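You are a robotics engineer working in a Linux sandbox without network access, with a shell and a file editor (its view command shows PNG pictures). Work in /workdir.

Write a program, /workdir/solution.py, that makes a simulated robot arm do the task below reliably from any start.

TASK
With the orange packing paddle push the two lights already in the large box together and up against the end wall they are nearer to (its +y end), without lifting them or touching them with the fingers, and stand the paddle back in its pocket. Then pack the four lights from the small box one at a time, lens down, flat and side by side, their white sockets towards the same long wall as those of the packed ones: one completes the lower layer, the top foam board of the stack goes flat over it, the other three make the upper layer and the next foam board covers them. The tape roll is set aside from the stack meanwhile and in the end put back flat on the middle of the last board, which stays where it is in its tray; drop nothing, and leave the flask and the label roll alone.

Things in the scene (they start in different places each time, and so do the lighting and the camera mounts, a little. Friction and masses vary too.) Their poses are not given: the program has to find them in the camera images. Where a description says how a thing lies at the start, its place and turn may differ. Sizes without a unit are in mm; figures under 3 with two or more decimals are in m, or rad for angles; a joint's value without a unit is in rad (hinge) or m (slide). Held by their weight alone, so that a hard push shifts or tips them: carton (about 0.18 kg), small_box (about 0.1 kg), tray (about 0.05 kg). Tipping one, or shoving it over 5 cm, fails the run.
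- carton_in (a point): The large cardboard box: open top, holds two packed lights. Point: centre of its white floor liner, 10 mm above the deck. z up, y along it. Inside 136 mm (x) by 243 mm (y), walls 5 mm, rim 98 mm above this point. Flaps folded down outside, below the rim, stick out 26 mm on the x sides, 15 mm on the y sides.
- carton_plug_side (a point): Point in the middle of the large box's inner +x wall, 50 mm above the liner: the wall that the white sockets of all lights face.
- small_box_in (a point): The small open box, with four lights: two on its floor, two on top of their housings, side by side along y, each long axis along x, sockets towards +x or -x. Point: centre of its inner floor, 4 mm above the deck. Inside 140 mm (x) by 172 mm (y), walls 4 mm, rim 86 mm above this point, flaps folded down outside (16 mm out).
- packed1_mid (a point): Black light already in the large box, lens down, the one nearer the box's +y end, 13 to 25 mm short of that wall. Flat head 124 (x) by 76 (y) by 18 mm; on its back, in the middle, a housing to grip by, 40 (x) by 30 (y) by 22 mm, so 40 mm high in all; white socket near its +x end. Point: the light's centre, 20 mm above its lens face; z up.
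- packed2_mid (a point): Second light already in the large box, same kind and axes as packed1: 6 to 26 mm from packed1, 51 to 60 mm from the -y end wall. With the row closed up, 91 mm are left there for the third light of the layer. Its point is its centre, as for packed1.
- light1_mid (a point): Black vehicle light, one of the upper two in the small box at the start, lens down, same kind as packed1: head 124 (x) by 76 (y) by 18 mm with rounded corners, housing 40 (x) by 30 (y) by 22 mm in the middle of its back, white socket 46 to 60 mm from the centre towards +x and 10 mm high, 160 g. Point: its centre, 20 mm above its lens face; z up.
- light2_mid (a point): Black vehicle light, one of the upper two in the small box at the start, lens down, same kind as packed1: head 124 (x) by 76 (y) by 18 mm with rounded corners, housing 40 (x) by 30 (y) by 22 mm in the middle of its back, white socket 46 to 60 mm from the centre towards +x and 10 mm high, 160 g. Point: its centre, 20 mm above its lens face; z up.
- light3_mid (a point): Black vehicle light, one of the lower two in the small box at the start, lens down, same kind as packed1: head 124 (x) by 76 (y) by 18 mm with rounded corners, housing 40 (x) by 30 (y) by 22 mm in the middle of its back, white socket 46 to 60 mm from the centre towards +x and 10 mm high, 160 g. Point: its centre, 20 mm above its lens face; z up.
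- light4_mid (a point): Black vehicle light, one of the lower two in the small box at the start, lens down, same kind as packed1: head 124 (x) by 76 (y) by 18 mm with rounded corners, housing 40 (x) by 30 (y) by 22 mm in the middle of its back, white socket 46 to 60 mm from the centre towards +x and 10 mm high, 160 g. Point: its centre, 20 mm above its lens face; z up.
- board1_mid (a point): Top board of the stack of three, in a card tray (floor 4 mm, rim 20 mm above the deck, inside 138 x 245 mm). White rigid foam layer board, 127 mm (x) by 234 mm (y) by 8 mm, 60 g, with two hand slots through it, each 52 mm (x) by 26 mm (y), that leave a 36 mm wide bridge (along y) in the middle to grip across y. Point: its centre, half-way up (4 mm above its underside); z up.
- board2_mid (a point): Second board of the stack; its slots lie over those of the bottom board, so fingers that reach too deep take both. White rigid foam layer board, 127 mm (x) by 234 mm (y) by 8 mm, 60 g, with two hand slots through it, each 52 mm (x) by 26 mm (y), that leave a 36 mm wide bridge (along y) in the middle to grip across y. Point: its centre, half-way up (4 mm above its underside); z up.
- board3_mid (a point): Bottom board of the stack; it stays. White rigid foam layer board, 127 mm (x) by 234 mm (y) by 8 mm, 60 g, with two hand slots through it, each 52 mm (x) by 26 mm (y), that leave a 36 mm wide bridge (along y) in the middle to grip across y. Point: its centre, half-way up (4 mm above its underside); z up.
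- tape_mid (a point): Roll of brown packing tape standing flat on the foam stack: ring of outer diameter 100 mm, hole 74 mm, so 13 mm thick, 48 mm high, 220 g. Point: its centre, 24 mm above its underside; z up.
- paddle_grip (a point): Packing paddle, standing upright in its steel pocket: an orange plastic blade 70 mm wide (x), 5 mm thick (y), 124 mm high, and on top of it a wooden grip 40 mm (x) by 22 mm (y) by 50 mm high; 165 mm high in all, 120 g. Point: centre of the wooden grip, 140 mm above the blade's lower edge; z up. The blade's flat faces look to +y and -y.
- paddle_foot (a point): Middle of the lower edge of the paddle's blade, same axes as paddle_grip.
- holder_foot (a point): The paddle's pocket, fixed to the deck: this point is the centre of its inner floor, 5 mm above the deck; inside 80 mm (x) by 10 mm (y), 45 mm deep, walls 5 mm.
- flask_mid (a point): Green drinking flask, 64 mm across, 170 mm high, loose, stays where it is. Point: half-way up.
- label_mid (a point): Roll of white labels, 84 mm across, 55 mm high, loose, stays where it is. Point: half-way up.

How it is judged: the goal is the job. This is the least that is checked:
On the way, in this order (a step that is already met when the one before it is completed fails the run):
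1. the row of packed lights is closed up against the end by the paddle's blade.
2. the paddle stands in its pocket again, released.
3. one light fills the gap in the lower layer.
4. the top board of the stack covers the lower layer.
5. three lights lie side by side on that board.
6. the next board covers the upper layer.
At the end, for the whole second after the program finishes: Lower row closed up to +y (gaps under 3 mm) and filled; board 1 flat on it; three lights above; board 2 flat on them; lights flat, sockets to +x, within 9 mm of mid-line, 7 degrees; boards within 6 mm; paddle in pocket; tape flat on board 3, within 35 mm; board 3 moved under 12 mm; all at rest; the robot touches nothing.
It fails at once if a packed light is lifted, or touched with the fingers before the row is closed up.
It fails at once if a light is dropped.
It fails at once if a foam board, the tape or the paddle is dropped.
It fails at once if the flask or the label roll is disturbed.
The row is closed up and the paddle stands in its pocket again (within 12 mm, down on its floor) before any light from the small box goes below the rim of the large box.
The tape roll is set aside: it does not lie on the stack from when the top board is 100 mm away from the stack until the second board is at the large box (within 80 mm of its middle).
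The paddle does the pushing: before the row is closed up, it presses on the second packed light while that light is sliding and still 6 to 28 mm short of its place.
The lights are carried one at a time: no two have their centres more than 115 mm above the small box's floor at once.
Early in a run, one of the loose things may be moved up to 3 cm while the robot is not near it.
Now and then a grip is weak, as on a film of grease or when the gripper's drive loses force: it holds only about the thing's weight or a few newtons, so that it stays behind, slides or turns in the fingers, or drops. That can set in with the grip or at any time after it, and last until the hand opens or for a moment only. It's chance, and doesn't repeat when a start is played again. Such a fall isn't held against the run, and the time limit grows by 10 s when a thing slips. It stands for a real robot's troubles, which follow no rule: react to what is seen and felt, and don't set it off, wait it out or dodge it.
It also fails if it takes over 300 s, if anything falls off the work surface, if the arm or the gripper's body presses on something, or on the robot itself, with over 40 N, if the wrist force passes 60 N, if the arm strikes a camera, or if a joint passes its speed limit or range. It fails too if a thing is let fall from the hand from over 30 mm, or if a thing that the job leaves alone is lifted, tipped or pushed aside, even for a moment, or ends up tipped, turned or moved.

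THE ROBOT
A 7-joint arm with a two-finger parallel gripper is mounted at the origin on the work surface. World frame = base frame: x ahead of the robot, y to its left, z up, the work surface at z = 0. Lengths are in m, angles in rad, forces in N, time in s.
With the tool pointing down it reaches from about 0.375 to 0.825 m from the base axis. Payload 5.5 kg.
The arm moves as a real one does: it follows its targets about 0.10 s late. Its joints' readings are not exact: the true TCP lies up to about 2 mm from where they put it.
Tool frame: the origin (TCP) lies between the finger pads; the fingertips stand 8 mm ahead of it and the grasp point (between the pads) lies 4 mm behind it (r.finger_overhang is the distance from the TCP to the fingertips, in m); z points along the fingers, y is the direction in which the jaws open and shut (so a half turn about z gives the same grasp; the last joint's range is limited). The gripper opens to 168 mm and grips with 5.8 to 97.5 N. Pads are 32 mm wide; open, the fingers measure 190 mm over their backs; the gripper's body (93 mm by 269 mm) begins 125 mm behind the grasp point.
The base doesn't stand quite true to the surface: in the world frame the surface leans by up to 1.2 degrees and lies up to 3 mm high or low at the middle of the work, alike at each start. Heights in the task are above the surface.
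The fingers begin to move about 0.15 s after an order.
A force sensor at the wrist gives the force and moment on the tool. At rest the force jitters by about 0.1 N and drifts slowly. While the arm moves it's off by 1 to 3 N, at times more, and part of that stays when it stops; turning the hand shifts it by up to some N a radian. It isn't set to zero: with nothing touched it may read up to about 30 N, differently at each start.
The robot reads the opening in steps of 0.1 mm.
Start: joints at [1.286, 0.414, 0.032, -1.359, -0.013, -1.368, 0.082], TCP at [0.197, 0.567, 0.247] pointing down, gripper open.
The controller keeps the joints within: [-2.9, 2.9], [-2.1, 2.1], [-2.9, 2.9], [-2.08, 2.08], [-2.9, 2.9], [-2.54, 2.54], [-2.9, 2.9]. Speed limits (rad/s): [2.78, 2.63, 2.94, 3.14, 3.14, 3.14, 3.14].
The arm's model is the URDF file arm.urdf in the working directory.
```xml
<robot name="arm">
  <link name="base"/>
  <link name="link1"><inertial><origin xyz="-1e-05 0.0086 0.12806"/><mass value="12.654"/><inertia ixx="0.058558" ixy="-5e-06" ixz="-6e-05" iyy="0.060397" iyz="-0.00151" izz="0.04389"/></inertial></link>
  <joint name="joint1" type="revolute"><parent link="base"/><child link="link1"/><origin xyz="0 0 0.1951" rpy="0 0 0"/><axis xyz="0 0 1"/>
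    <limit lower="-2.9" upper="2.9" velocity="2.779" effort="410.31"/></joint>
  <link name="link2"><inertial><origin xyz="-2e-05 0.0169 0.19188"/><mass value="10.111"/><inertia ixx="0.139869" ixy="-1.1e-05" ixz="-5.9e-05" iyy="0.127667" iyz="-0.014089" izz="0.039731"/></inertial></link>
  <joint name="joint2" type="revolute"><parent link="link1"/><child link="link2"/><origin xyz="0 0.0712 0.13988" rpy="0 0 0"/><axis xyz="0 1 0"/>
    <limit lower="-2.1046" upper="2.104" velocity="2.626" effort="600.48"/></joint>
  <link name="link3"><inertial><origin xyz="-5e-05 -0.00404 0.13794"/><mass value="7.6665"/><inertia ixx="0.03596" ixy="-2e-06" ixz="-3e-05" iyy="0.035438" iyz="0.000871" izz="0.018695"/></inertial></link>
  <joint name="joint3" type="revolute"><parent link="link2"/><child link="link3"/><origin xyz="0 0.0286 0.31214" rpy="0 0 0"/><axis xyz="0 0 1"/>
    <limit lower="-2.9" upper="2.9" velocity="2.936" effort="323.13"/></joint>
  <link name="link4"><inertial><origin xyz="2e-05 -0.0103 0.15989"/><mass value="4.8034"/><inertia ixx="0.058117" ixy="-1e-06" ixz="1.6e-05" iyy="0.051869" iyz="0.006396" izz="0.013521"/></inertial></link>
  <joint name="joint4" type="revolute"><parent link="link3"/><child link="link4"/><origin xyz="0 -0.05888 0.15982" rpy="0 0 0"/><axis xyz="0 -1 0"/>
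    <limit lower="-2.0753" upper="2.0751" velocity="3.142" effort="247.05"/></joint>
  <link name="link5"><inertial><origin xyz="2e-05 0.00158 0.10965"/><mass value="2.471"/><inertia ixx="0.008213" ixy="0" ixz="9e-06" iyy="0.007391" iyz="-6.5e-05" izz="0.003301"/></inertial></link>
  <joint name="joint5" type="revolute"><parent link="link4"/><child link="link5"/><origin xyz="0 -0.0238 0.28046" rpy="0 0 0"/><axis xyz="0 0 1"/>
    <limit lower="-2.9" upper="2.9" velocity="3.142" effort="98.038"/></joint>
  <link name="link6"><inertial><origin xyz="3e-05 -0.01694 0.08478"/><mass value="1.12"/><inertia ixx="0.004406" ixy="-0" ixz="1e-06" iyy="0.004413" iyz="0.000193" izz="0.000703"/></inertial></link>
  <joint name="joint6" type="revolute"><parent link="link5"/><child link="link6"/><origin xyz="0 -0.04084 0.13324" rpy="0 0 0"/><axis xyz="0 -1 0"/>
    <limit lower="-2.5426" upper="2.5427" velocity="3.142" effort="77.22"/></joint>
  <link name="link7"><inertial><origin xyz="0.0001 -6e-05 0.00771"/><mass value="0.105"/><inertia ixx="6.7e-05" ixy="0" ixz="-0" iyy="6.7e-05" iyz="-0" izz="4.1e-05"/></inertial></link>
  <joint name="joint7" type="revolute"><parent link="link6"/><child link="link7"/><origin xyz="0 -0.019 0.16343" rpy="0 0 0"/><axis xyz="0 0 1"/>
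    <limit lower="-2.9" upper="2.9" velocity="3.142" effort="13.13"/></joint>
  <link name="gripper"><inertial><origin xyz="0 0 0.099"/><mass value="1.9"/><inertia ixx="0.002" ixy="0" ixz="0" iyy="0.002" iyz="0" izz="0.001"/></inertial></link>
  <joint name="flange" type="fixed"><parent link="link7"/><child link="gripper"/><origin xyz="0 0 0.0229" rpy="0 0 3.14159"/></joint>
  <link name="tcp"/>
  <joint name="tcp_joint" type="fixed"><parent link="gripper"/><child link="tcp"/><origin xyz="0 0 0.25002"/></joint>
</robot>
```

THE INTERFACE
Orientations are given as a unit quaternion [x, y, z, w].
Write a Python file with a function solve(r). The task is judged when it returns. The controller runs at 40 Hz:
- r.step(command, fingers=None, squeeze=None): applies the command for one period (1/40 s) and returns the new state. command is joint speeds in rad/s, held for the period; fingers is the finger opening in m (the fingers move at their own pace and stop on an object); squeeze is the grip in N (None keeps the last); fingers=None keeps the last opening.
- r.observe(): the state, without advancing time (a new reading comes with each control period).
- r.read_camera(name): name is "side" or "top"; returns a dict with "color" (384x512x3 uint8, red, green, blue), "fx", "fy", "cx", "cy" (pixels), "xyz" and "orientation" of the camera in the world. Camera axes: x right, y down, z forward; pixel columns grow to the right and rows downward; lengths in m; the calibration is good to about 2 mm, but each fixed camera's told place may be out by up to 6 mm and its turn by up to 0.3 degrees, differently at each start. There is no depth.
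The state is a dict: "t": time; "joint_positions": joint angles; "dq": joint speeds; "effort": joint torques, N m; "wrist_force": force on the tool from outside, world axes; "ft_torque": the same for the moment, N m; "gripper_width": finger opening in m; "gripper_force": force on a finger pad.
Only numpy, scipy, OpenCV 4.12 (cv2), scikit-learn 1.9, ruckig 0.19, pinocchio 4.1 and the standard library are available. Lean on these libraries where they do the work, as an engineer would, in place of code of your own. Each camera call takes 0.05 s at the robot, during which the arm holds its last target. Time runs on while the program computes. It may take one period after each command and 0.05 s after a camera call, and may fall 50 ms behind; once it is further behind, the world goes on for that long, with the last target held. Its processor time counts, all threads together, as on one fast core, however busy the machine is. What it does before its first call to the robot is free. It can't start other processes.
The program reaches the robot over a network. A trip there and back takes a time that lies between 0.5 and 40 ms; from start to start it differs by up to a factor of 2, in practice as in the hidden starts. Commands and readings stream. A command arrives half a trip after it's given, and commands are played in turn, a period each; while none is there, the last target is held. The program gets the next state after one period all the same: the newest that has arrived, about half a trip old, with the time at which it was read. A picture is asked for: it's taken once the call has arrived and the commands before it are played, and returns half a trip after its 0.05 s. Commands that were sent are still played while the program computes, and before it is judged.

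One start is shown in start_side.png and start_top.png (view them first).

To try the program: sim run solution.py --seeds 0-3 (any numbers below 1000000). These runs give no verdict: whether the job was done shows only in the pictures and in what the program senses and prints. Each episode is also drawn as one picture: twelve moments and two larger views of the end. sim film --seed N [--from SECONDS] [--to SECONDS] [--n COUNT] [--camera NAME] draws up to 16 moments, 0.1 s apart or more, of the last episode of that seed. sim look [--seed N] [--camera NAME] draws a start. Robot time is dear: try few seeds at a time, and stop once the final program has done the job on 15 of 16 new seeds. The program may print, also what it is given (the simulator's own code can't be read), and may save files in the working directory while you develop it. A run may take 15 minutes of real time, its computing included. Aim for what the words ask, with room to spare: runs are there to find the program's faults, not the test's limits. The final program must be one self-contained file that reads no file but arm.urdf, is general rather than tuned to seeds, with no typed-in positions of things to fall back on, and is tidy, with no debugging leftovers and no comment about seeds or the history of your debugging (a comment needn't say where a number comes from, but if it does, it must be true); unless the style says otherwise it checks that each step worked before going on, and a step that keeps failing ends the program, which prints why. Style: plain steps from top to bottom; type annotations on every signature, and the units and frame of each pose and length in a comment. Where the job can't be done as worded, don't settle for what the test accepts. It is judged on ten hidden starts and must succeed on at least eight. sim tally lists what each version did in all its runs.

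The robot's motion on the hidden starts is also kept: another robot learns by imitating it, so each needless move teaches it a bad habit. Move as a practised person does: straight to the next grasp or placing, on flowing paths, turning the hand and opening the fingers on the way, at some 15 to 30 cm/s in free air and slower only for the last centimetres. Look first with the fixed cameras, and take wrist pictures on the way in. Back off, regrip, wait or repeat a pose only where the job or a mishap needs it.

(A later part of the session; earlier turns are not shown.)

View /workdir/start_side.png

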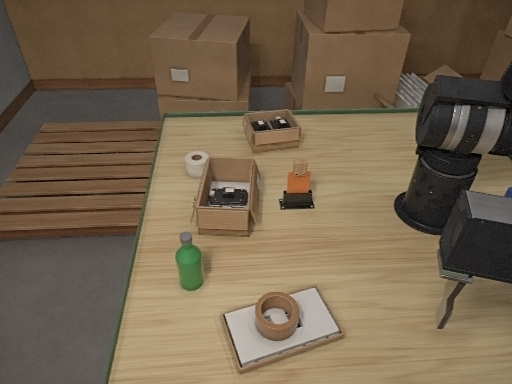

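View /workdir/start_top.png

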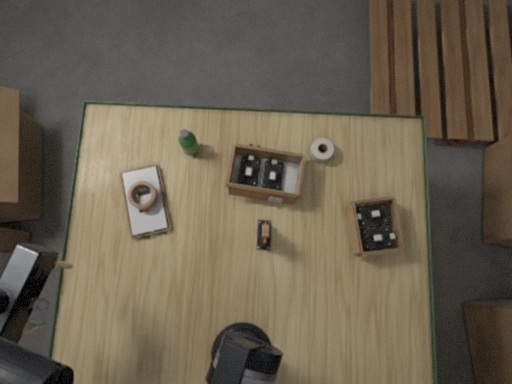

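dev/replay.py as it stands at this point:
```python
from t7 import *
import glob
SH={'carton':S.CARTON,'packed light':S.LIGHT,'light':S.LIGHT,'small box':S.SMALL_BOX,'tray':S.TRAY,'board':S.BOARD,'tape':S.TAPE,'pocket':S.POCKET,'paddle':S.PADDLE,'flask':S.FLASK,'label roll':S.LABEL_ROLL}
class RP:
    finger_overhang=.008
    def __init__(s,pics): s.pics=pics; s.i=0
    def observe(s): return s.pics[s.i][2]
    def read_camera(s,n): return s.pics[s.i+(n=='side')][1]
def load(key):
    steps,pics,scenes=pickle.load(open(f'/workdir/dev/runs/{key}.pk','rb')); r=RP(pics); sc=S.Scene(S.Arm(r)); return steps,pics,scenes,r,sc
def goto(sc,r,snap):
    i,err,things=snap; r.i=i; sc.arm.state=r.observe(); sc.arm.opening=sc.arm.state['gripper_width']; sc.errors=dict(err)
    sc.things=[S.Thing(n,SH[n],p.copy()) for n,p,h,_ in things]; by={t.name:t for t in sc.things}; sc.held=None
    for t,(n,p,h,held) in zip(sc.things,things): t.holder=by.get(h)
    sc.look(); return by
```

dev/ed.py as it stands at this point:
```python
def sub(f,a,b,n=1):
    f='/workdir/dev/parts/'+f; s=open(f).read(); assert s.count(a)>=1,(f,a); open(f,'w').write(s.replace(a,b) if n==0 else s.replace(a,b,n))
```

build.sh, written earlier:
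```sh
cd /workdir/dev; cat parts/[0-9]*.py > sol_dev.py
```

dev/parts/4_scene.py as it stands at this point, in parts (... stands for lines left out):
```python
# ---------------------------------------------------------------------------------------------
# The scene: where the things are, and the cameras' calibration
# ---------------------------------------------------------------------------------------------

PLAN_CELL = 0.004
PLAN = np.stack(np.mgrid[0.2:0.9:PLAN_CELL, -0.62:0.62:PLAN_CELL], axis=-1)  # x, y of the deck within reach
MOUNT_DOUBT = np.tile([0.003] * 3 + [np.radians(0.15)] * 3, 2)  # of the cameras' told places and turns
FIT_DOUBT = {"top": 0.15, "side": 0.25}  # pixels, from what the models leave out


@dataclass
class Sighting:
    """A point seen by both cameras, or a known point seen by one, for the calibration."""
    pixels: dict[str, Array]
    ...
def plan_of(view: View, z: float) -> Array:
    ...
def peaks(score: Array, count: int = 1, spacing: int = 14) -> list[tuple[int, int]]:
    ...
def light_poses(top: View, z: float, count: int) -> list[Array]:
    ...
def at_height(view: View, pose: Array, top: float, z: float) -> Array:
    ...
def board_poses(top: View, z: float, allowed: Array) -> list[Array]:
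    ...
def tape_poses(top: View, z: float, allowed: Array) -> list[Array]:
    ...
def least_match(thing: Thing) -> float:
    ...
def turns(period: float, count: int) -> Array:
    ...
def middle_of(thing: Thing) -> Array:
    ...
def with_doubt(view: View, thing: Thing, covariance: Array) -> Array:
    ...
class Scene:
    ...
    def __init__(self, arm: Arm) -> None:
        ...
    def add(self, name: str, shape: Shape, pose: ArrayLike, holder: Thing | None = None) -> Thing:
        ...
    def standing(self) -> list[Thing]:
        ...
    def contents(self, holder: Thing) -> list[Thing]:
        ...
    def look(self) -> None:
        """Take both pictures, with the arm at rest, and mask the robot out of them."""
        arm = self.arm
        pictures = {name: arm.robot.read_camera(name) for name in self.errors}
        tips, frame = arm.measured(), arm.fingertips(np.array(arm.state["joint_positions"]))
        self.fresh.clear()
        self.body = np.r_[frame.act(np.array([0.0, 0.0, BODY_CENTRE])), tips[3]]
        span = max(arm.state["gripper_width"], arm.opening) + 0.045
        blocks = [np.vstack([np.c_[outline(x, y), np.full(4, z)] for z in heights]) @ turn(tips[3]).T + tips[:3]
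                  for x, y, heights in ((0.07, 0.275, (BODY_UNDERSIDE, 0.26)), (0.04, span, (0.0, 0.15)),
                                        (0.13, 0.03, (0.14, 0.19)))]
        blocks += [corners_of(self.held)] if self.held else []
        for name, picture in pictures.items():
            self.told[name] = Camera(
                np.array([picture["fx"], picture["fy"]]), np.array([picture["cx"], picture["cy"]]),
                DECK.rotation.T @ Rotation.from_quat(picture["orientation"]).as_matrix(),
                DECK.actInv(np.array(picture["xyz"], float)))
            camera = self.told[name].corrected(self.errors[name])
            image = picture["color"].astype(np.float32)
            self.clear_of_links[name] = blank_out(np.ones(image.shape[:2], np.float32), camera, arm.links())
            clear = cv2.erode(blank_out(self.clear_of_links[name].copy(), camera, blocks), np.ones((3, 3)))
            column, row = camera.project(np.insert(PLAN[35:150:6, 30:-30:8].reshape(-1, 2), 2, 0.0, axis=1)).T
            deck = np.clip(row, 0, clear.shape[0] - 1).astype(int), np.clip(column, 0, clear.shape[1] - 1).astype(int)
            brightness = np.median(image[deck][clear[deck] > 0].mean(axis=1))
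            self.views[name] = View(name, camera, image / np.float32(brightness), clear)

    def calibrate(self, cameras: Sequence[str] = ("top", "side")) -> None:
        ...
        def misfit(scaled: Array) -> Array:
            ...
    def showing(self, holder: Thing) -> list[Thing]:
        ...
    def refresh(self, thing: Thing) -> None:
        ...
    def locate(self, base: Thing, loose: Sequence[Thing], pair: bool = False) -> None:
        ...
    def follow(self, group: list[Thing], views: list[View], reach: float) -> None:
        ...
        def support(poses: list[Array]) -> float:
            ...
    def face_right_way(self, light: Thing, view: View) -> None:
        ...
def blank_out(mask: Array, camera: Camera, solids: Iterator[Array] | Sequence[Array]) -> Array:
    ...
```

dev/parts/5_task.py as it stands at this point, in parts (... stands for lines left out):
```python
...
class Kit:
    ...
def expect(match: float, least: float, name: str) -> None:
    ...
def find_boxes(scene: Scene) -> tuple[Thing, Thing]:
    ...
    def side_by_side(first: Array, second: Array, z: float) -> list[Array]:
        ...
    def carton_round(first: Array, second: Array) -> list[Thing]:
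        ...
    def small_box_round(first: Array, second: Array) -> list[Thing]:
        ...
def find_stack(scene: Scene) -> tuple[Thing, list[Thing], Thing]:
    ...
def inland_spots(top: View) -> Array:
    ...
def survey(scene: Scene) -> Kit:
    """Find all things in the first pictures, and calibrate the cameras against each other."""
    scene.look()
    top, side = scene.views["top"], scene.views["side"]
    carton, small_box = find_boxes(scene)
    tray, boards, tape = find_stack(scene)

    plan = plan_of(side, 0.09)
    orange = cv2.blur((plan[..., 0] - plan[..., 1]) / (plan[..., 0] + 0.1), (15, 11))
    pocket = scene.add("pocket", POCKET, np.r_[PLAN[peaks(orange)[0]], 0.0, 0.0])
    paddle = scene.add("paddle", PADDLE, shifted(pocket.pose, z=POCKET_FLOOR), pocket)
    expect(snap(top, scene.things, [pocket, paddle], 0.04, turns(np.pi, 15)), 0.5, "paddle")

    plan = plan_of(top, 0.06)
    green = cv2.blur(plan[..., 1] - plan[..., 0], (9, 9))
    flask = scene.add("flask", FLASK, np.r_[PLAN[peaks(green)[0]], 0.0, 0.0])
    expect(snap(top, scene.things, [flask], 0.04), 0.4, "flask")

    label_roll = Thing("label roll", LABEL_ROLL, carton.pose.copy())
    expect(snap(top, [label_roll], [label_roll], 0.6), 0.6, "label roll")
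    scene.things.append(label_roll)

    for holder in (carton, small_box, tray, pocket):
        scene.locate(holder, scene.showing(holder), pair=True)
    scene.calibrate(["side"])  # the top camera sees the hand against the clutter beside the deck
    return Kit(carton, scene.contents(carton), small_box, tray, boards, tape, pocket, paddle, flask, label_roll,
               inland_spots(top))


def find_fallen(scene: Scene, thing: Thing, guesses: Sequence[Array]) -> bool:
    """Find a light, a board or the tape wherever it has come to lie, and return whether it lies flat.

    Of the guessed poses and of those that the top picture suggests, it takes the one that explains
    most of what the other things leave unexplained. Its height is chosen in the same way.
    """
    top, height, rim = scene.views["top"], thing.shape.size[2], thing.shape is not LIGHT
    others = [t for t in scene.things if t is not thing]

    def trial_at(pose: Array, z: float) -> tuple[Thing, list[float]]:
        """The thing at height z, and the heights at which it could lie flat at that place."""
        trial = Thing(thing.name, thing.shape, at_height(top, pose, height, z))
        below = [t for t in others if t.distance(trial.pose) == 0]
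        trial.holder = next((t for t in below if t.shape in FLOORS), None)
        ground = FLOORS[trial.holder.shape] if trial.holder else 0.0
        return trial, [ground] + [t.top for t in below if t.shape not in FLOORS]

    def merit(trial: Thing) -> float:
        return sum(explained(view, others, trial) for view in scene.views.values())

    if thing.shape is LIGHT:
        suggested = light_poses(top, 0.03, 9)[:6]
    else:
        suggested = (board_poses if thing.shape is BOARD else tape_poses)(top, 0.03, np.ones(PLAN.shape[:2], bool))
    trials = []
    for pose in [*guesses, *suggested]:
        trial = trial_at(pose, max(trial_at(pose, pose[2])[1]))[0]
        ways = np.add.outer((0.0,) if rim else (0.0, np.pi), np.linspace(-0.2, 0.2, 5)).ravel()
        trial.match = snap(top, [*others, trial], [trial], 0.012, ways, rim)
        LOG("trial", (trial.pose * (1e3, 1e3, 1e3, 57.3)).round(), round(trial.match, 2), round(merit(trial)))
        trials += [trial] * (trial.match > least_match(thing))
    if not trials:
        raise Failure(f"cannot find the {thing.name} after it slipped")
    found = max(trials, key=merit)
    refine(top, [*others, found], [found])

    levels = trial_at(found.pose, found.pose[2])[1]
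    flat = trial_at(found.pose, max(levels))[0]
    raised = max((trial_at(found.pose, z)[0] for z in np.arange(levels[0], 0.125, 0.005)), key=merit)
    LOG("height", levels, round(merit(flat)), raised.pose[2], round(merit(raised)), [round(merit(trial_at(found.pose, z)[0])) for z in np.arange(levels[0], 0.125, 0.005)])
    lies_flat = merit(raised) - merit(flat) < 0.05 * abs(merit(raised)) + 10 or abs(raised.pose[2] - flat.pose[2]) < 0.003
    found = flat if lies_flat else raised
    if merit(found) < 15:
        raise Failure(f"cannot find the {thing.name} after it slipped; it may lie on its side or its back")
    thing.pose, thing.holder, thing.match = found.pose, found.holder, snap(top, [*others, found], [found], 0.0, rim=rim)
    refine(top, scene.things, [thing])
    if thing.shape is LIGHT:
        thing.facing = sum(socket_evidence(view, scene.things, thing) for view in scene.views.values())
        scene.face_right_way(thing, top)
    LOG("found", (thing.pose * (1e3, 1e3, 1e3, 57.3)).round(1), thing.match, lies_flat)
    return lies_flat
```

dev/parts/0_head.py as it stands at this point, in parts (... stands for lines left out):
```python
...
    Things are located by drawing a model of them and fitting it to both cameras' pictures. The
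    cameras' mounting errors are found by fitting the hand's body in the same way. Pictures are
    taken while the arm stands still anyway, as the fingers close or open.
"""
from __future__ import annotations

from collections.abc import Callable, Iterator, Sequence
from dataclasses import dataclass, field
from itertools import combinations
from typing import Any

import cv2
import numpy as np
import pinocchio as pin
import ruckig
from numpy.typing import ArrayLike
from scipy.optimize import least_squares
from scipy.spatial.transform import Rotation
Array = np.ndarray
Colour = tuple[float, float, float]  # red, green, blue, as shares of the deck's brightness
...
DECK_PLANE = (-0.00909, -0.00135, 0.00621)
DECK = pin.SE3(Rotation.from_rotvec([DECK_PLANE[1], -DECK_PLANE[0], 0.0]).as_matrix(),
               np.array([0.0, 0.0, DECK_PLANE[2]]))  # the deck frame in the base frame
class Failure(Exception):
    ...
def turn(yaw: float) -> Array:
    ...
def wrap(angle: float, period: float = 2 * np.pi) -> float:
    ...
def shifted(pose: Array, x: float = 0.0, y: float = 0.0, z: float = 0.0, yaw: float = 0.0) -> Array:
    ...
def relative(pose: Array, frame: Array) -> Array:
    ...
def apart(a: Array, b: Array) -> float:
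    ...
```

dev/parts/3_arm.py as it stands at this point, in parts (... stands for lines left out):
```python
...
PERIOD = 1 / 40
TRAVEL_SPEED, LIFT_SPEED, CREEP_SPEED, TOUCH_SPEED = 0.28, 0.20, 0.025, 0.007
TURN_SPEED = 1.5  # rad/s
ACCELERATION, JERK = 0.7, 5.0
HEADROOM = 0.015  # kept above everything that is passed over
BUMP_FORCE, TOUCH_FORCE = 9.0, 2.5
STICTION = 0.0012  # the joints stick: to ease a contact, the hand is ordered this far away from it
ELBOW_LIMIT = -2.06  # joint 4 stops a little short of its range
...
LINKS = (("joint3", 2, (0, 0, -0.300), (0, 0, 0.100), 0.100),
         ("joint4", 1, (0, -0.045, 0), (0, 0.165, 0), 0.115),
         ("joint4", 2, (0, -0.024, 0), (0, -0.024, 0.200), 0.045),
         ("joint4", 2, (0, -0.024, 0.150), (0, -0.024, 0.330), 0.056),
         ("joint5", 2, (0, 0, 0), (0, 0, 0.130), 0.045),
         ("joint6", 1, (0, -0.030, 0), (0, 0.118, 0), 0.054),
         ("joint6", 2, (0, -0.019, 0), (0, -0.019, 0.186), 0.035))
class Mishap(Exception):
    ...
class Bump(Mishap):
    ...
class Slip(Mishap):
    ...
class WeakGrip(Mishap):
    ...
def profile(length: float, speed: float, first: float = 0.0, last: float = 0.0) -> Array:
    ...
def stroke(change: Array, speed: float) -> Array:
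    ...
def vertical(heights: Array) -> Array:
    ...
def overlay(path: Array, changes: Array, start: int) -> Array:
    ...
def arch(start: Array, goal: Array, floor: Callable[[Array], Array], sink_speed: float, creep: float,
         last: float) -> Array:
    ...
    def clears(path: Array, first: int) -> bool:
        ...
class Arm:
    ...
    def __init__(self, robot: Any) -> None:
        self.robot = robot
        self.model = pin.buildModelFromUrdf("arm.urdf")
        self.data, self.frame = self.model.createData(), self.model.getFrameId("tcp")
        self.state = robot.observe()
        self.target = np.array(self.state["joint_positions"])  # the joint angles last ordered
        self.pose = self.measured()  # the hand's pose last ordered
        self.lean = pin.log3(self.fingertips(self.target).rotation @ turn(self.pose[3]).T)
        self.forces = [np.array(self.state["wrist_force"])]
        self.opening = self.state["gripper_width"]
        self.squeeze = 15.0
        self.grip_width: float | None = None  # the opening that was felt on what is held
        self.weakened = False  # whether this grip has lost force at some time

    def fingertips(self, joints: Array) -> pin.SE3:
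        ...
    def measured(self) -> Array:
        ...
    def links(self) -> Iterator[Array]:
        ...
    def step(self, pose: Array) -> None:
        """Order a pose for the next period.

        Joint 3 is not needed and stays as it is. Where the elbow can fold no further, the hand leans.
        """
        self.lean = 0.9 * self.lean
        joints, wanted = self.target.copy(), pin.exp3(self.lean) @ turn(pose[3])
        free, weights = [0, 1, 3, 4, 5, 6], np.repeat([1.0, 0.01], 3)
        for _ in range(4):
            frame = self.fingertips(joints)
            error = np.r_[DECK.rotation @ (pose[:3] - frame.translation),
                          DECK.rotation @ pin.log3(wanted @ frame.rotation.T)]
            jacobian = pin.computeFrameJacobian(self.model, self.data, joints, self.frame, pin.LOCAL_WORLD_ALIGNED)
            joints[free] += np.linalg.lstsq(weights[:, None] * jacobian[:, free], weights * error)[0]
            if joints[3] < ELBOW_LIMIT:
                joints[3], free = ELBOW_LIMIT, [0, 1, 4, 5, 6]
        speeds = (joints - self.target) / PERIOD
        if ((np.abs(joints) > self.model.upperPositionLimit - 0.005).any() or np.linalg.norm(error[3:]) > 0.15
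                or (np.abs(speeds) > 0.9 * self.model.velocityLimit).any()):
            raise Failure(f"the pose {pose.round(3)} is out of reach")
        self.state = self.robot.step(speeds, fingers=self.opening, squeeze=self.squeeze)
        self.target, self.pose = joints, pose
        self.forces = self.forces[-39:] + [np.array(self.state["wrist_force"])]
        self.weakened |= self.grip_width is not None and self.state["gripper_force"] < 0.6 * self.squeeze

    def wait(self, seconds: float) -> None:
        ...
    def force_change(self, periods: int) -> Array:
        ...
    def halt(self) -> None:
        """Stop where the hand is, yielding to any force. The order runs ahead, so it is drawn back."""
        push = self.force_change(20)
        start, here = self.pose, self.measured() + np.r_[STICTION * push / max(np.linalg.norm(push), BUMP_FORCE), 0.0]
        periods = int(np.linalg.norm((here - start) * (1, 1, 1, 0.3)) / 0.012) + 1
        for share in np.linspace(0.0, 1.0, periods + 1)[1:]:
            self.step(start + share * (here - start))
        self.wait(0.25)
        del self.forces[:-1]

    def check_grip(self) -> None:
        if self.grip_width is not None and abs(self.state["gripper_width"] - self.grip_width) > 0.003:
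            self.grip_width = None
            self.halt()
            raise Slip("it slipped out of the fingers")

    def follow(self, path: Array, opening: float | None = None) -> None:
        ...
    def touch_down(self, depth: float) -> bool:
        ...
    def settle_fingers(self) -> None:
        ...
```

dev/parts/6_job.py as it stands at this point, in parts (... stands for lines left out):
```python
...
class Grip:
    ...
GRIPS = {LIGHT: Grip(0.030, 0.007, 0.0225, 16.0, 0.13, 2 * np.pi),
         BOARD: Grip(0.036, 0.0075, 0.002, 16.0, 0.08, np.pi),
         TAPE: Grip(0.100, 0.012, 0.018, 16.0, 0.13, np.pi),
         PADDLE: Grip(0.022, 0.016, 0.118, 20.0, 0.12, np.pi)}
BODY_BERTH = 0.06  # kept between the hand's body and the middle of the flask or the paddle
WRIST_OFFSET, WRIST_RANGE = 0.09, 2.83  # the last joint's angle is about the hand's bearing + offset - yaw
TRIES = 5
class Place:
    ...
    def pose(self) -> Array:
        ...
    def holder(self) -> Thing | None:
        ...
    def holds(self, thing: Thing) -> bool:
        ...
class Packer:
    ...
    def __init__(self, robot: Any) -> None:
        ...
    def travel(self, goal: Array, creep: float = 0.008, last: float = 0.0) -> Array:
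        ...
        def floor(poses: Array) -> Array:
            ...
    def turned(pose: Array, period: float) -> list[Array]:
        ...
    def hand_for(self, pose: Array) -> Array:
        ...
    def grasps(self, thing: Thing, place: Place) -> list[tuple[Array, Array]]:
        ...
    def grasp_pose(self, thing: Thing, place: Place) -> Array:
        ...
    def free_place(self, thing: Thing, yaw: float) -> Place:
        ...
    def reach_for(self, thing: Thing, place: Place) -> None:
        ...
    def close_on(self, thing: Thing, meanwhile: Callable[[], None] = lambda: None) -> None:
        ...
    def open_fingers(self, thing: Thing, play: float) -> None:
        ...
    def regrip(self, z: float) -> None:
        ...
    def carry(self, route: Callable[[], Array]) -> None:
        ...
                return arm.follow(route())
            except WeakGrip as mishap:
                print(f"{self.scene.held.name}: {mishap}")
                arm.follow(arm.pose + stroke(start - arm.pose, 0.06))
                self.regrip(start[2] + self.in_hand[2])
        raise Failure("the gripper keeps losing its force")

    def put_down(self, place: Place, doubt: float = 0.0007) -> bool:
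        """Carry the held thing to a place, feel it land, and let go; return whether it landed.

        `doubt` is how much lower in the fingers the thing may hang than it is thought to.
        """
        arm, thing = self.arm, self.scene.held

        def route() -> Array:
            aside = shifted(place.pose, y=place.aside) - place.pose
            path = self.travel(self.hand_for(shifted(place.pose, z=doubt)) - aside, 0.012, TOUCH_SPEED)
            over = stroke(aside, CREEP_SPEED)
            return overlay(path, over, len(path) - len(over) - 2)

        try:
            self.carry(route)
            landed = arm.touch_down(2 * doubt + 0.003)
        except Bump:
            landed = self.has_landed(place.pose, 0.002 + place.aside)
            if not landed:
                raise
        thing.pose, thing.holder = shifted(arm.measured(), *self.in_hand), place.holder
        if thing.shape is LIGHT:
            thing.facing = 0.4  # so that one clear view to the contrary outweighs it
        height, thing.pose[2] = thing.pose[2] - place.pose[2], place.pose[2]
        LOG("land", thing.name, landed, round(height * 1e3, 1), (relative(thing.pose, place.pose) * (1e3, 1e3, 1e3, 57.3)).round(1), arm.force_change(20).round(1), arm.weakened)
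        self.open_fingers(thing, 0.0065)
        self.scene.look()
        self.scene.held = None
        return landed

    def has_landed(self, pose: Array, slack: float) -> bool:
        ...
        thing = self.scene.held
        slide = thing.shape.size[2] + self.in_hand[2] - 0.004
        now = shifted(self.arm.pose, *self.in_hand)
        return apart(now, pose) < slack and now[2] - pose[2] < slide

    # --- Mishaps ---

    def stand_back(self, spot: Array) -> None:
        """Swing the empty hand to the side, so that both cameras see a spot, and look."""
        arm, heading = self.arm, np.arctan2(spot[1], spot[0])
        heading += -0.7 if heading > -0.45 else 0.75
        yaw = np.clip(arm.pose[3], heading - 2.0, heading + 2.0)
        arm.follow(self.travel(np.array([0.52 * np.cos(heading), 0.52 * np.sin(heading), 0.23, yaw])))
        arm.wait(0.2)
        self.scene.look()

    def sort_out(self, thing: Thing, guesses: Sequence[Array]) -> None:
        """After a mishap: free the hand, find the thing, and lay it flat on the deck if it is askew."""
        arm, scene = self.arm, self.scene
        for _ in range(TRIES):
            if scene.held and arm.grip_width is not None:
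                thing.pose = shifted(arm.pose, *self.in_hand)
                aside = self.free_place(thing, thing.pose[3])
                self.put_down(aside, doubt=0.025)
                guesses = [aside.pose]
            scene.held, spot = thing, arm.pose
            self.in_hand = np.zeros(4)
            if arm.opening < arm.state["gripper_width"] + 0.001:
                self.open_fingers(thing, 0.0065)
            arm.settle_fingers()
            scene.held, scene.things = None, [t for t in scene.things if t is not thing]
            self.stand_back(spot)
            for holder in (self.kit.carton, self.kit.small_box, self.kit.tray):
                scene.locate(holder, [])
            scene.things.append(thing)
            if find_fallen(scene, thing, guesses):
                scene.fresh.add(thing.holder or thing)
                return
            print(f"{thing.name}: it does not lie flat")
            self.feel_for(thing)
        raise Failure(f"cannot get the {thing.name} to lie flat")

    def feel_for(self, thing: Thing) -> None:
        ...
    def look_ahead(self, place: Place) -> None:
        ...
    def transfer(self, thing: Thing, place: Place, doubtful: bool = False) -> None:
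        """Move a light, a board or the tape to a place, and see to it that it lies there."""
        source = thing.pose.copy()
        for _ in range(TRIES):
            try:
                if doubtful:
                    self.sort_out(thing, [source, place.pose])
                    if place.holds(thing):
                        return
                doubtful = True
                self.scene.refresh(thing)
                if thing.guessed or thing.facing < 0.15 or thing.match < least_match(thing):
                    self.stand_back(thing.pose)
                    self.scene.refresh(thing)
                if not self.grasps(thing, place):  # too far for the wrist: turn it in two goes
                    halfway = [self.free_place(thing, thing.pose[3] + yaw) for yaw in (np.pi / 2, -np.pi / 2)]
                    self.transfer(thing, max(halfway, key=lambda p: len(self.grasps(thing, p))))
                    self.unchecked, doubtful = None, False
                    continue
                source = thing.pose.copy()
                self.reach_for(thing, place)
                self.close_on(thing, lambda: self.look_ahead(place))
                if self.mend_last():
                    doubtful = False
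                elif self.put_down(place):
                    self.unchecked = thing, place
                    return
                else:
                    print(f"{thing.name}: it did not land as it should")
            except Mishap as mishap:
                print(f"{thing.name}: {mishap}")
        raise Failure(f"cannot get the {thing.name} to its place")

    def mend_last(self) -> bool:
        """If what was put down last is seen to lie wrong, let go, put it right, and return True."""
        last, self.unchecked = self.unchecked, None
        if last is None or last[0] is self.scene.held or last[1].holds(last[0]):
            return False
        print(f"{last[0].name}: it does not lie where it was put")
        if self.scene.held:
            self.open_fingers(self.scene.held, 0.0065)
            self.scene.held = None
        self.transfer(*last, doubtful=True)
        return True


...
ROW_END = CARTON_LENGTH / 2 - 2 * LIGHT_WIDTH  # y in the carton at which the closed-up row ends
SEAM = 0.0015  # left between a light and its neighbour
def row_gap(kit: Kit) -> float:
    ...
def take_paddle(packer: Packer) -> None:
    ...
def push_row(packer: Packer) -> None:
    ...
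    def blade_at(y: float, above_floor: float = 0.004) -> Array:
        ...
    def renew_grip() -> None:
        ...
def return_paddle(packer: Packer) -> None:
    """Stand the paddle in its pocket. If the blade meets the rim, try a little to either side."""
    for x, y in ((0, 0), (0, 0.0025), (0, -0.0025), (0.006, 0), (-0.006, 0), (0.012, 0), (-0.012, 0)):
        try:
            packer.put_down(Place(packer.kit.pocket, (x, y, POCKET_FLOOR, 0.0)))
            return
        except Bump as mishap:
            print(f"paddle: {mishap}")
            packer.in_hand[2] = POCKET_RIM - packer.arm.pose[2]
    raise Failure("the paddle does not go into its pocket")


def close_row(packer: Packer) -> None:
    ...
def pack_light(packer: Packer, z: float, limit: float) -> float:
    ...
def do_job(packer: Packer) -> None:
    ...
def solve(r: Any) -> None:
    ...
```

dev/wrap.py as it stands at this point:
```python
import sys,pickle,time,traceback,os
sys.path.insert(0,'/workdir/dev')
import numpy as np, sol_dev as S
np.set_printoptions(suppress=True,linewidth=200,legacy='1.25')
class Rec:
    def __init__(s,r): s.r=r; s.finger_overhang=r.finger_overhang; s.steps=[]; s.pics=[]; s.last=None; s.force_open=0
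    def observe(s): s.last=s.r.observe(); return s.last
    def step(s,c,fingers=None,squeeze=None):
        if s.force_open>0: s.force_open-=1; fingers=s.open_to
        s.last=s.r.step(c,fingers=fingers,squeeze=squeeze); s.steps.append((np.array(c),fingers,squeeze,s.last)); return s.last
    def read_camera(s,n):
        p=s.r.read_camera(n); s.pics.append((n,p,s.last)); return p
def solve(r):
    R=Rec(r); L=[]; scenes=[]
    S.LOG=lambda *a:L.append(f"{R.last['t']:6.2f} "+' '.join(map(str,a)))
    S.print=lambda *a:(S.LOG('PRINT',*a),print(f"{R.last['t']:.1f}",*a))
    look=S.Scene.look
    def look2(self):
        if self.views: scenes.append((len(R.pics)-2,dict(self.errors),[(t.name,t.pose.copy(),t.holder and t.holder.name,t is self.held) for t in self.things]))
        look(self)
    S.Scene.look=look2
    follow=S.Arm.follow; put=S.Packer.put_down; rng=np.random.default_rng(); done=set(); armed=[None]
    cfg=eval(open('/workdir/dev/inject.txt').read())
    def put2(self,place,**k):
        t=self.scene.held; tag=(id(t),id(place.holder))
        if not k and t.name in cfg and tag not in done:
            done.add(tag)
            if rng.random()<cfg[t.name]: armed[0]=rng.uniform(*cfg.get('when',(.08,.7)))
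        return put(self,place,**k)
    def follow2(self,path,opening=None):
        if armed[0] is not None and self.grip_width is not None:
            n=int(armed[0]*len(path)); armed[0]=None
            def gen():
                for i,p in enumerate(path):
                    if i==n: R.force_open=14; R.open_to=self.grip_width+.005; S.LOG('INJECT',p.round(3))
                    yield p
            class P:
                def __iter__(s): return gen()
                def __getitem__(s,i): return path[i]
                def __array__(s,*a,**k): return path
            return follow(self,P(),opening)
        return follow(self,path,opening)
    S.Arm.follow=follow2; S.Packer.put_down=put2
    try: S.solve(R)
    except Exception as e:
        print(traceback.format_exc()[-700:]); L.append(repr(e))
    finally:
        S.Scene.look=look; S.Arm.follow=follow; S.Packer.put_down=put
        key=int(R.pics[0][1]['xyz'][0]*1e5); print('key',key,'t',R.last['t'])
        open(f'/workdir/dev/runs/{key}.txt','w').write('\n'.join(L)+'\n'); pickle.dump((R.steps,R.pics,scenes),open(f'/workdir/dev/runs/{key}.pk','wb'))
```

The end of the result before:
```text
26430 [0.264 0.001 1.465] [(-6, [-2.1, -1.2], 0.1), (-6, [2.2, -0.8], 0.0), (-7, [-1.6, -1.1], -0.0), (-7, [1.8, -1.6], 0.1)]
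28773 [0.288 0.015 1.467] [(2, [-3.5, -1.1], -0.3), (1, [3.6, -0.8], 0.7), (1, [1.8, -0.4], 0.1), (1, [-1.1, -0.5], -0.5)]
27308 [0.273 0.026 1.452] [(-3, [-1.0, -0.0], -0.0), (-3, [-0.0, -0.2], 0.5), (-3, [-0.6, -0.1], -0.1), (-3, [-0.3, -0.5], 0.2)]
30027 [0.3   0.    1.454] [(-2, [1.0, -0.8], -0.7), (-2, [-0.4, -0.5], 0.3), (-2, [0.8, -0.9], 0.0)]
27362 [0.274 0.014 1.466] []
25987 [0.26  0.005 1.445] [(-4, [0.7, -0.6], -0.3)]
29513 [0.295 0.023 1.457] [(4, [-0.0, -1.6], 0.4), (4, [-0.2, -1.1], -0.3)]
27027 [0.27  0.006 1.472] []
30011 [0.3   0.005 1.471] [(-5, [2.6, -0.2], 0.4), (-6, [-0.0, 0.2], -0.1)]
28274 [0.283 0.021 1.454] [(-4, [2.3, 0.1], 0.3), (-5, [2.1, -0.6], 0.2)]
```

```bash
cd /workdir/dev; export OMP_NUM_THREADS=1; cat > c13.py <<'E'
from replay import *
for f in sorted(glob.glob('/workdir/dev/runs/*.pk'),key=os.path.getmtime)[3:]:
    key=int(os.path.basename(f)[:-3]); steps,pics,scenes,r,sc=load(key); a=sc.arm; print(key)
    for k in range(4,len(scenes)-1):
        if len({len(scenes[k+d][2]) for d in(-2,-1,0,1)})>1: continue
        for i,(n,p,h,held) in enumerate(scenes[k][2]):
            if n=='light' and h=='carton' and scenes[k-1][2][i][3] and scenes[k+1][2][i][0]==n and scenes[k-2][2][i][2]=='small box':
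                a.state=pics[scenes[k][0]][2]; m=a.measured(); d=S.relative(scenes[k+1][2][i][1],m)
                a.state=pics[scenes[k-1][0]][2]; m0=a.measured()
                truth=S.shifted(m0,x=d[0]); seen=scenes[k-2][2][i][1]
                inhand=S.relative(scenes[k-1][2][i][1],m)[0]
                # refit from the top only, with the final calibration
                by=goto(sc,r,(scenes[k-2][0],scenes[-1][1],scenes[k-2][2])); l=sc.things[i]; v=sc.views['top']; sh=S.shares_seen(v,sc.standing(),[[l]])[0]
                S.refine(v,sc.standing(),[l,l.holder],10); ax=S.turn(m0[3])[:,0]; ax=ax*np.sign(ax[1])
                print('  ',(m0*(1e3,1e3,1e3,57.3)).round(),'seen-truth',round((seen-truth)[:3]@ax*1e3,1),'used',round((S.shifted(m0,x=inhand)-truth)[:3]@ax*1e3,1),'final top',round((l.pose-truth)[:3]@ax*1e3,1),round(sh,2),'yaw',round(np.degrees(seen[3])))
E
python3 c13.py
```

```text
26430
   [ 571. -260.   67.  -97.] seen-truth -2.1 used -2.3 final top -2.6 1.07 yaw -97
   [ 487. -250.   67.   81.] seen-truth -1.7 used -2.5 final top -2.3 1.03 yaw 81
   [ 571. -262.   36.  -98.] seen-truth -1.5 used -1.7 final top -1.8 1.06 yaw -98
   [ 487. -255.   27.   83.] seen-truth -1.9 used -1.9 final top -2.0 0.95 yaw -277
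28773
   [ 521. -473.   67.  -97.] seen-truth -3.4 used -3.0 final top -1.6 1.01 yaw -97
   [ 437. -463.   67.   82.] seen-truth -3.0 used -3.6 final top 0.0 0.22 yaw 82
   [ 523. -470.   27.   83.] seen-truth -1.6 used -1.7 final top -1.2 0.9 yaw -277
   [ 439. -460.   27.  -98.] seen-truth -1.1 used -0.9 final top -0.7 0.82 yaw -98
27308
   [446. 425.  67.  80.] seen-truth 0.4 used 1.1 final top -0.5 0.0 yaw -280
   [ 364.  436.   67. -102.] seen-truth -0.4 used 0.1 final top -0.5 0.59 yaw -102
   [446. 421.  27.  80.] seen-truth 0.2 used 0.6 final top 0.1 0.94 yaw 80
   [ 361.  433.   27. -100.] seen-truth -0.9 used -0.3 final top -1.2 0.71 yaw -100
30027
   [536. 378.  67. -94.] seen-truth 0.7 used 0.6 final top -0.3 0.95 yaw -94
   [450. 378.  67.  87.] seen-truth -0.1 used 0.1 final top -1.2 1.0 yaw -273
   [453. 375.  27.  85.] seen-truth -1.0 used -0.9 final top -1.1 0.94 yaw 85
27362
25987
29513
27027
30011
   [ 412. -433.   67.   97.] seen-truth -2.5 used -2.8 final top -7.1 0.09 yaw -263
   [ 493. -416.   27.  -84.] seen-truth 0.3 used 0.0 final top 0.2 0.93 yaw -84
28274
   [ 500. -380.   67.   81.] seen-truth -1.6 used -2.6 final top -2.3 0.99 yaw -279
   [ 498. -387.   27.   82.] seen-truth -1.8 used -2.2 final top -2.3 0.85 yaw -278
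```

```bash
cd /workdir/dev; export OMP_NUM_THREADS=1; cat > c14.py <<'E'
from replay import *
S.LOG=lambda *a:None
D=[]
for f in sorted(glob.glob('/workdir/dev/runs/*.pk'),key=os.path.getmtime)[3:]:
    key=int(os.path.basename(f)[:-3]); steps,pics,scenes,r,sc=load(key); a=sc.arm
    S.survey(sc); count={}; obs=[]
    for k in range(1,len(scenes)):
        if k<3 or any(h for *_,h in scenes[k][2]):
            old=[(n,p,h,held) for n,p,h,held in (scenes[k-1][2] if k>2 else scenes[k][2])]
            goto(sc,r,(scenes[k][0],sc.errors,old)); sc.calibrate()
        count[k]=len(sc.sightings)
    for k in range(4,len(scenes)-1):
        if len({len(scenes[k+d][2]) for d in(-2,-1,0,1)})>1: continue
        for i,(n,p,h,held) in enumerate(scenes[k][2]):
            if n=='light' and h=='carton' and scenes[k-1][2][i][3] and scenes[k+1][2][i][0]==n and scenes[k-2][2][i][2]=='small box':
                a.state=pics[scenes[k][0]][2]; m=a.measured(); a.state=pics[scenes[k-1][0]][2]; m0=a.measured()
                def pix(kk):
                    p=scenes[kk][2][i][1]; mid=p[:3]+(0,0,.028); return sc.told['top'].corrected(scenes[kk][1]['top']).project(mid),mid[2]
                obs.append((m0,*pix(k-2),count[k-1],m,*pix(k+1),count[k+1]))
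    D.append((key,sc.told,sc.sightings,obs))
pickle.dump(D,open('dev/sight.pk','wb'))
E
python3 c14.py; cat > c15.py <<'E'
from replay import *
from scipy.optimize import least_squares
D=pickle.load(open('dev/sight.pk','rb'))
def cal(told,ss,par):
    pts=np.array([s.point for s in ss]); W=np.linalg.inv(np.linalg.cholesky([s.covariance for s in ss]))
    for p,s in zip(pts,ss):
        if len(s.pixels)==1:
            u=p[:2]/np.linalg.norm(p[:2]); p[:2]+=1e-3*(par[2]*np.array([-u[1],u[0]])+par[3]*u); p[2]+=1e-3*par['side' in s.pixels]
    px={n:np.array([s.pixels.get(n,c.centre) for s in ss]) for n,c in told.items()}; sg={n:np.array([[(n in s.pixels)*g] for s in ss]) for n,g in(('top',1),('side',-1))}
    def mis(x):
        e=dict(zip(('top','side'),(x*S.MOUNT_DOUBT).reshape(2,6))); g=sum(sg[n]*(c.corrected(e[n]).point(px[n],pts[:,2])-pts) for n,c in told.items())
        return np.r_[np.einsum('nij,nj->ni',W,g[:,:2]).ravel(),x]
    x=least_squares(mis,np.zeros(12),loss='soft_l1',f_scale=1.5).x; b=least_squares(mis,x,loss='cauchy',f_scale=2.5)
    return told['top'].corrected((b.x*S.MOUNT_DOUBT)[:6]),b.cost
def res(par):
    out=[]; cost=0
    for key,told,ss,obs in D:
        for m0,p0,z0,c0,m,p1,z1,c1 in obs:
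            a=S.relative(np.r_[cal(told,ss[:c0],par)[0].point(p0,z0),0],m0); b=S.relative(np.r_[cal(told,ss[:c1],par)[0].point(p1,z1),0],m)
            out.append((a[0]-b[0],b[1]))
        cost+=cal(told,ss,par)[1]
    return np.array(out)*1e3,cost
r0,c0=res(np.zeros(4)); print(r0.T.round(1),np.sqrt((r0**2).mean(0)),c0)
R=[res(np.eye(4)[i]) for i in range(4)]; print([c-c0 for _,c in R])
J=np.array([(r-r0).ravel() for r,_ in R]).T
for cols in ([2],[0,2],[0,1,2],[0,1,2,3]):
    p=np.zeros(4); p[cols]=-np.linalg.solve(J[:,cols].T@J[:,cols]+.05*np.eye(len(cols)),J[:,cols].T@r0.ravel()); r,c=res(p); print(p.round(2),np.sqrt((r**2).mean(0)),np.abs(r).max(0),c)
E
python3 c15.py
```

```text
TypeError: only length-1 arrays can be converted to Python scalars

The above exception was the direct cause of the following exception:

Traceback (most recent call last):
  File "/workdir/dev/c15.py", line 23, in <module>
    r0,c0=res(np.zeros(4)); print(r0.T.round(1),np.sqrt((r0**2).mean(0)),c0)
          ~~~^^^^^^^^^^^^^
  File "/workdir/dev/c15.py", line 19, in res
    a=S.relative(np.r_[cal(told,ss[:c0],par)[0].point(p0,z0),0],m0); b=S.relative(np.r_[cal(told,ss[:c1],par)[0].point(p1,z1),0],m)
                       ~~~^^^^^^^^^^^^^^^^^^
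  File "/workdir/dev/c15.py", line 8, in cal
    u=p[:2]/np.linalg.norm(p[:2]); p[:2]+=1e-3*(par[2]*np.array([-u[1],u[0]])+par[3]*u); p[2]+=1e-3*par['side' in s.pixels]
                                                                                         ~^^^
ValueError: setting an array element with a sequence.
```

```bash
cd /workdir/dev; export OMP_NUM_THREADS=1; sed -i "s/par\['side' in s.pixels\]/par[int('side' in s.pixels)]/" c15.py; python3 c15.py
```

```text
[[ 2.4 -2.2  1.7 -2.2  2.9 -2.9 -1.4  0.8  0.4  0.3  0.2  0.8  0.  -0.8
  -1.3 -2.7  0.  -2.1 -2.2]
 [-1.3 -0.8 -1.2 -1.6 -1.1 -0.8 -0.4 -0.5 -0.  -0.2 -0.1 -0.5 -1.1 -0.8
  -1.1  0.1  0.4  0.2 -0.5]] [1.72965251 0.80903648] 197.91254019637822
[-2.8654739302724295, 12.367686302786183, -1.3960795693987507, -2.0087842819621926]
[0.   0.   1.03 0.  ] [1.06016607 0.698335  ] [2.04942259 1.40139807] 196.61259972470967
[-2.14  0.    1.    0.  ] [0.97446468 0.66014841] [2.41743341 1.42227293] 210.11876156445686
[-1.09 -1.75  0.1   0.  ] [0.95742807 0.57999475] [2.14586814 1.23658878] 215.4340624014609
[-0.57 -1.87  0.05 -0.11] [0.96376432 0.57320337] [2.17430203 1.21361603] 214.6752102578368
```

```bash
cd /workdir/dev; export OMP_NUM_THREADS=1; python3 - <<'E'
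from ed import sub
s='4_scene.py'
sub(s,'''        self.body = np.r_[frame.act(np.array([0.0, 0.0, BODY_CENTRE])), tips[3]]
''','''        sway = turn(np.arctan2(tips[1], tips[0])) @ (0.0, BODY_SWAY, 0.0)
        self.body = np.r_[frame.act(np.array([0.0, 0.0, BODY_CENTRE])) + sway, tips[3]]
''')
sub(s,'''FIT_DOUBT =''','''BODY_SWAY = 0.0008  # the hand's body stands this far left of the fingers, measured on lights put down
FIT_DOUBT =''')
t='5_task.py'
sub(t,'''    scene.calibrate(["side"])''','''    pocket.pose[:2] = paddle.pose[:2] = (pocket.pose[:2] + paddle.pose[:2]) / 2  # two measures of one place
    scene.calibrate(["side"])''')
a=open('parts/'+t).read(); i=a.index('def find_fallen')
a=a[:i]+'''def find_fallen(scene: Scene, thing: Thing, guesses: Sequence[Array]) -> Literal["flat", "askew", "lost"]:
    """Find a light, a board or the tape wherever it has come to lie, and tell how it lies.

    Of the guessed poses and of those that the top picture suggests, it takes the one that explains
    most of what the other things leave unexplained. Its height is chosen in the same way.
    """
    top, height, rim = scene.views["top"], thing.shape.size[2], thing.shape is not LIGHT
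    others = [t for t in scene.things if t is not thing]
    ways = np.add.outer((0.0,) if rim else (0.0, np.pi), np.linspace(-0.2, 0.2, 5)).ravel()

    def seen_at(pose: Array, z: float) -> Thing:
        """The thing at height z, where the top camera would see it as it does at the given pose."""
        trial = Thing(thing.name, thing.shape, at_height(top, pose, height, z))
        trial.holder = next((t for t in others if t.shape in FLOORS and t.distance(trial.pose) == 0), None)
        return trial

    def laid_flat(pose: Array) -> Thing:
        """As `seen_at`, on the highest surface that there is under its middle."""
        below = [t for t in others if t.distance(pose) == 0]
        return seen_at(pose, max([0.0] + [FLOORS.get(t.shape, t.top) for t in below]))

    def matched(trial: Thing) -> Thing:
        trial.match = snap(top, [*others, trial], [trial], 0.012, ways, rim)
        LOG("trial", (trial.pose * (1e3, 1e3, 1e3, 57.3)).round(), round(trial.match, 2), round(merit(trial)))
        return trial

    def merit(trial: Thing) -> float:
        return sum(explained(view, others, trial) for view in scene.views.values())

    if thing.shape is LIGHT:
        suggested = light_poses(top, 0.03, 9)[:6]
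    else:
        suggested = (board_poses if thing.shape is BOARD else tape_poses)(top, 0.03, np.ones(PLAN.shape[:2], bool))
    trials = [laid_flat(pose) for pose in [*guesses, *suggested]]
    trials += [seen_at(t.pose, t.holder.top) for t in trials if t.holder and t.shape is BOARD]  # on a rim
    found = max(map(matched, trials), key=merit)
    for _ in range(2):
        refine(top, [*others, found], [found])
        found = matched(max((seen_at(found.pose, z) for z in np.arange(0.0, 0.125, 0.005)), key=merit))
    refine(top, [*others, found], [found])
    if merit(found) < 15 or found.match < least_match(thing):
        return "lost"

    flat = laid_flat(found.pose)
    lies_flat = merit(flat) > 0.95 * merit(found) - 10 or abs(found.pose[2] - flat.pose[2]) < 0.003
    LOG("height", flat.pose[2], round(merit(flat)), found.pose[2], round(merit(found)))
    thing.pose, thing.holder = (flat.pose, flat.holder) if lies_flat else (found.pose, found.holder)
    if thing.shape is LIGHT:
        thing.facing = sum(socket_evidence(view, scene.things, thing) for view in scene.views.values())
        scene.face_right_way(thing, top)
    LOG("found", (thing.pose * (1e3, 1e3, 1e3, 57.3)).round(1), found.match, lies_flat)
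    return "flat" if lies_flat else "askew"


'''
open('parts/'+t,'w').write(a)
sub('0_head.py','from typing import Any','from typing import Any, Literal')
sub('0_head.py','import dataclass, field','import dataclass')
r='3_arm.py'
sub(r,'''        for share in np.linspace(0.0, 1.0, periods + 1)[1:]:
            self.step(start + share * (here - start))
        self.wait(0.25)
''','''        self.deepest = here[2]
        for period in range(1, periods + 11):
            self.step(start + min(period / periods, 1.0) * (here - start))
            self.deepest = min(self.deepest, self.measured()[2])
''')
sub(r,'''        self.weakened = False  # whether this grip has lost force at some time
''','''        self.weakened = False  # whether this grip has lost force or been prised open at some time
        self.deepest = 0.0  # the least height that the hand reached in the last halt
''')
sub(r,'''        self.weakened |= self.grip_width is not None and self.state["gripper_force"] < 0.6 * self.squeeze
''','''        if self.grip_width is not None:
            prised = self.state["gripper_width"] > self.grip_width + 0.003
            self.weakened |= prised or self.state["gripper_force"] < 0.6 * self.squeeze
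''')
sub(r,'''abs(self.state["gripper_width"] - self.grip_width) > 0.003:''','''self.state["gripper_width"] < self.grip_width - 0.003:''')
j='6_job.py'
sub(j,'''doubt: float = 0.0007) -> bool:
        """Carry the held thing to a place, feel it land, and let go; return whether it landed.

        `doubt` is how much lower in the fingers the thing may hang than it is thought to.
''','''doubt: float = 0.0007) -> None:
        """Carry the held thing to a place, feel it land, and let go.

        `doubt` is how much lower or higher in the fingers the thing may be than it is thought to.
''')
sub(j,'''            landed = arm.touch_down(2 * doubt + 0.003)
        except Bump:
            landed = self.has_landed(place.pose, 0.002 + place.aside)
            if not landed:
                raise
''','''            arm.touch_down(2 * doubt + 0.0008)
        except Bump:
            if not self.has_landed(place.pose, 0.002 + place.aside):
                raise
''')
sub(j,'LOG("land", thing.name, landed, ','LOG("land", thing.name, ')
sub(j,'''        self.scene.held = None
        return landed
''','''        self.scene.held = None
''')
sub(j,'''                elif self.put_down(place):
                    self.unchecked = thing, place
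                    return
                else:
                    print(f"{thing.name}: it did not land as it should")
''','''                    continue
                self.put_down(place)
                self.unchecked = thing, place
                return
''')
sub(j,'''POCKET_RIM - packer.arm.pose[2]''','''POCKET_RIM - packer.arm.deepest''')
sub(j,'''    def stand_back(self, spot: Array) -> None:''','''    def stand_back(self, spot: Array, other_side: bool = False) -> None:''')
sub(j,'''        heading += -0.7 if heading > -0.45 else 0.75
''','''        heading += 0.75 if (heading < -0.45) != other_side else -0.7
''')
sub(j,'''            self.stand_back(spot)
            for holder in (self.kit.carton, self.kit.small_box, self.kit.tray):
                scene.locate(holder, [])
            scene.things.append(thing)
            if find_fallen(scene, thing, guesses):
                scene.fresh.add(thing.holder or thing)
                return
''','''            self.stand_back(spot)
            scene.things.append(thing)
            lies = find_fallen(scene, thing, guesses)
            if lies == "lost":
                self.stand_back(spot, other_side=True)
                lies = find_fallen(scene, thing, guesses)
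            if lies == "lost":
                raise Failure(f"cannot find the {thing.name}; it may have fallen on its side or its back")
            if lies == "flat":
                scene.refresh(thing)
                return
''')
sub(j,'''            scene.held, spot = thing, arm.pose
            self.in_hand = np.zeros(4)
''','''            spot = arm.pose
''')
E
sh build.sh; cat > c16.py <<'E'
from replay import *
S.LOG=lambda *a:None
for key in (27027,28274,30011,29513,25987,27362,30027,28773):
    steps,pics,scenes,r,sc=load(key); L=open(f'dev/runs/{key}.txt').read().split('\n')
    ts=sorted({float(l.split()[0]) for l in L if ' height ' in l})
    for t in ts:
        name=[l.split()[2][:-1] for l in L if 'PRINT' in l and float(l.split()[0])<t][-1]
        old=[l for l in L if ' found ' in l and abs(float(l.split()[0])-t)<.01]
        i=min(range(0,len(pics),2),key=lambda i:abs(pics[i][2]['t']-t)); prev=[s for s in scenes if s[0]<i][-1]
        th=[x for x in prev[2]]; 
        by=goto(sc,r,(i,prev[1],th))
        held=[[j for j,x in enumerate(s[2]) if x[3]] for s in scenes if s[0]<i]
        # the thing is the one missing in the snapshot made while standing back
        thing=S.Thing(name,SH[name],np.array([.6,0,.05,0.]),facing=.4 if name=='light' else np.inf); sc.things.append(thing)
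        tr=[np.array(list(map(float,l.split('[')[1].split(']')[0].split())))/(1e3,1e3,1e3,57.3) for l in L if ' trial ' in l and abs(float(l.split()[0])-t)<.01][:1]
        t0=time.process_time(); res=S.find_fallen(sc,thing,tr)
        print(key,t,name,res,(thing.pose*(1e3,1e3,1e3,57.3)).round(),round(time.process_time()-t0,1),'| was',old and old[0][13:])
E
python3 c16.py
```

```text
27027 33.73 tape flat [ 467. -539.    0.  -26.] 0.3 | was [ 465.9 -538.5    0.     2.2] 0.5799098610877991 True
27027 48.62 board askew [551.  24. 110. 165.] 0.8 | was []
28274 30.21 tape flat [544. 305.  28.  67.] 0.4 | was [543.4 304.8  28.   65.4] 0.816186785697937 True
28274 43.57 board askew [546. 221.  40.  52.] 1.0 | was [544.8 219.8  39.   52. ] 0.7423160076141357 False
28274 59.98 board flat [562. 498.   0.  52.] 0.8 | was [562.4 497.6   0.   51.9] 0.8828863501548767 True
28274 101.98 board flat [522. 279.  12.  72.] 1.1 | was [521.5 279.3  19.   71.9] 0.7814635038375854 False
28274 117.78 board askew [553. 439.  10.  73.] 1.1 | was [552.8 437.8  10.   71.4] 0.7783896327018738 False
28274 134.08 board flat [563. 469.   0.  71.] 1.0 | was [563.  469.4   0.   71.5] 0.867098867893219 True
28274 150.31 tape flat [485. 210.   0.  10.] 0.6 | was [485.2 209.9   0.   11.9] 0.7279487204551697 True
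30011 31.43 tape flat [497. 303.  28. 122.] 0.4 | was [496.6 302.9  28.    6. ] 0.7480222582817078 True
30011 46.65 board flat [582. -86.  50.  -5.] 0.8 | was [581.5 -86.5  50.1  -4.9] 0.7860948443412781 True
30011 79.6 board flat [486. 254.  12.  69.] 0.9 | was [486.5 254.4  12.   69. ] 0.898786187171936 True
30011 97.93 tape flat [480. 292.  12.  80.] 0.6 | was [479.4 292.5  12.   41.2] 0.7238233089447021 True
29513 22.77 light flat [625. 150.  50.  27.] 1.1 | was [624.8 150.2  50.1  27.5] 0.9267720580101013 True
29513 52.0 light flat [446. 404.  44. 269.] 0.6 | was [446.5 404.4  44.1 -90.5] 0.9186555743217468 True
29513 68.47 light flat [627. 103.  58.   2.] 1.0 | was [626.7 102.8  58.    2.5] 0.9318496584892273 True
29513 84.72 light flat [631.  44.  58.   2.] 0.9 | was [630.5  44.1  58.    2.5] 0.896304726600647 True
25987 23.82 light lost [600.   0.  50.   0.] 1.2 | was [ 575.  -418.3    9.  -443.4] 0.8703377842903137 False
25987 50.49 light flat [ 476. -253.    0.  277.] 1.2 | was [ 476.4 -253.3    0.   277.2] 0.9275358319282532 True
25987 82.59 light lost [600.   0.  50.   0.] 0.9 | was [ 492.4 -427.3    4.    93.9] 0.921963095664978 False
25987 100.04 light flat [ 490. -415.   44.   95.] 1.0 | was [ 490.3 -415.    44.1   94.7] 0.9187253713607788 True
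25987 107.24 light lost [600.   0.  50.   0.] 0.9 | was [ 490.1 -415.    44.1   94.8] 0.9233092069625854 True
27362 23.62 light flat [632. -34.  10.   2.] 1.2 | was [632.1 -34.2  10.    2.1] 0.9225292205810547 True
27362 30.75 light flat [632. -35.  10.   2.] 1.2 | was [632.3 -34.7  10.    2.3] 0.9209416508674622 True
27362 37.75 light flat [632. -35.  10.   2.] 1.2 | was [632.3 -34.7  10.    2.2] 0.9211248159408569 True
27362 44.76 light flat [632. -35.  10.   2.] 1.2 | was [632.3 -34.7  10.    2.2] 0.9212247133255005 True
30027 58.48 light flat [452. 375.   4.  85.] 0.6 | was [452.2 375.3   4.   85.2] 0.9016751646995544 True
28773 42.38 light lost [600.   0.  50.   0.] 0.6 | was [ 436.4 -462.1   44.1   82.2] 0.842908630846124 True
```

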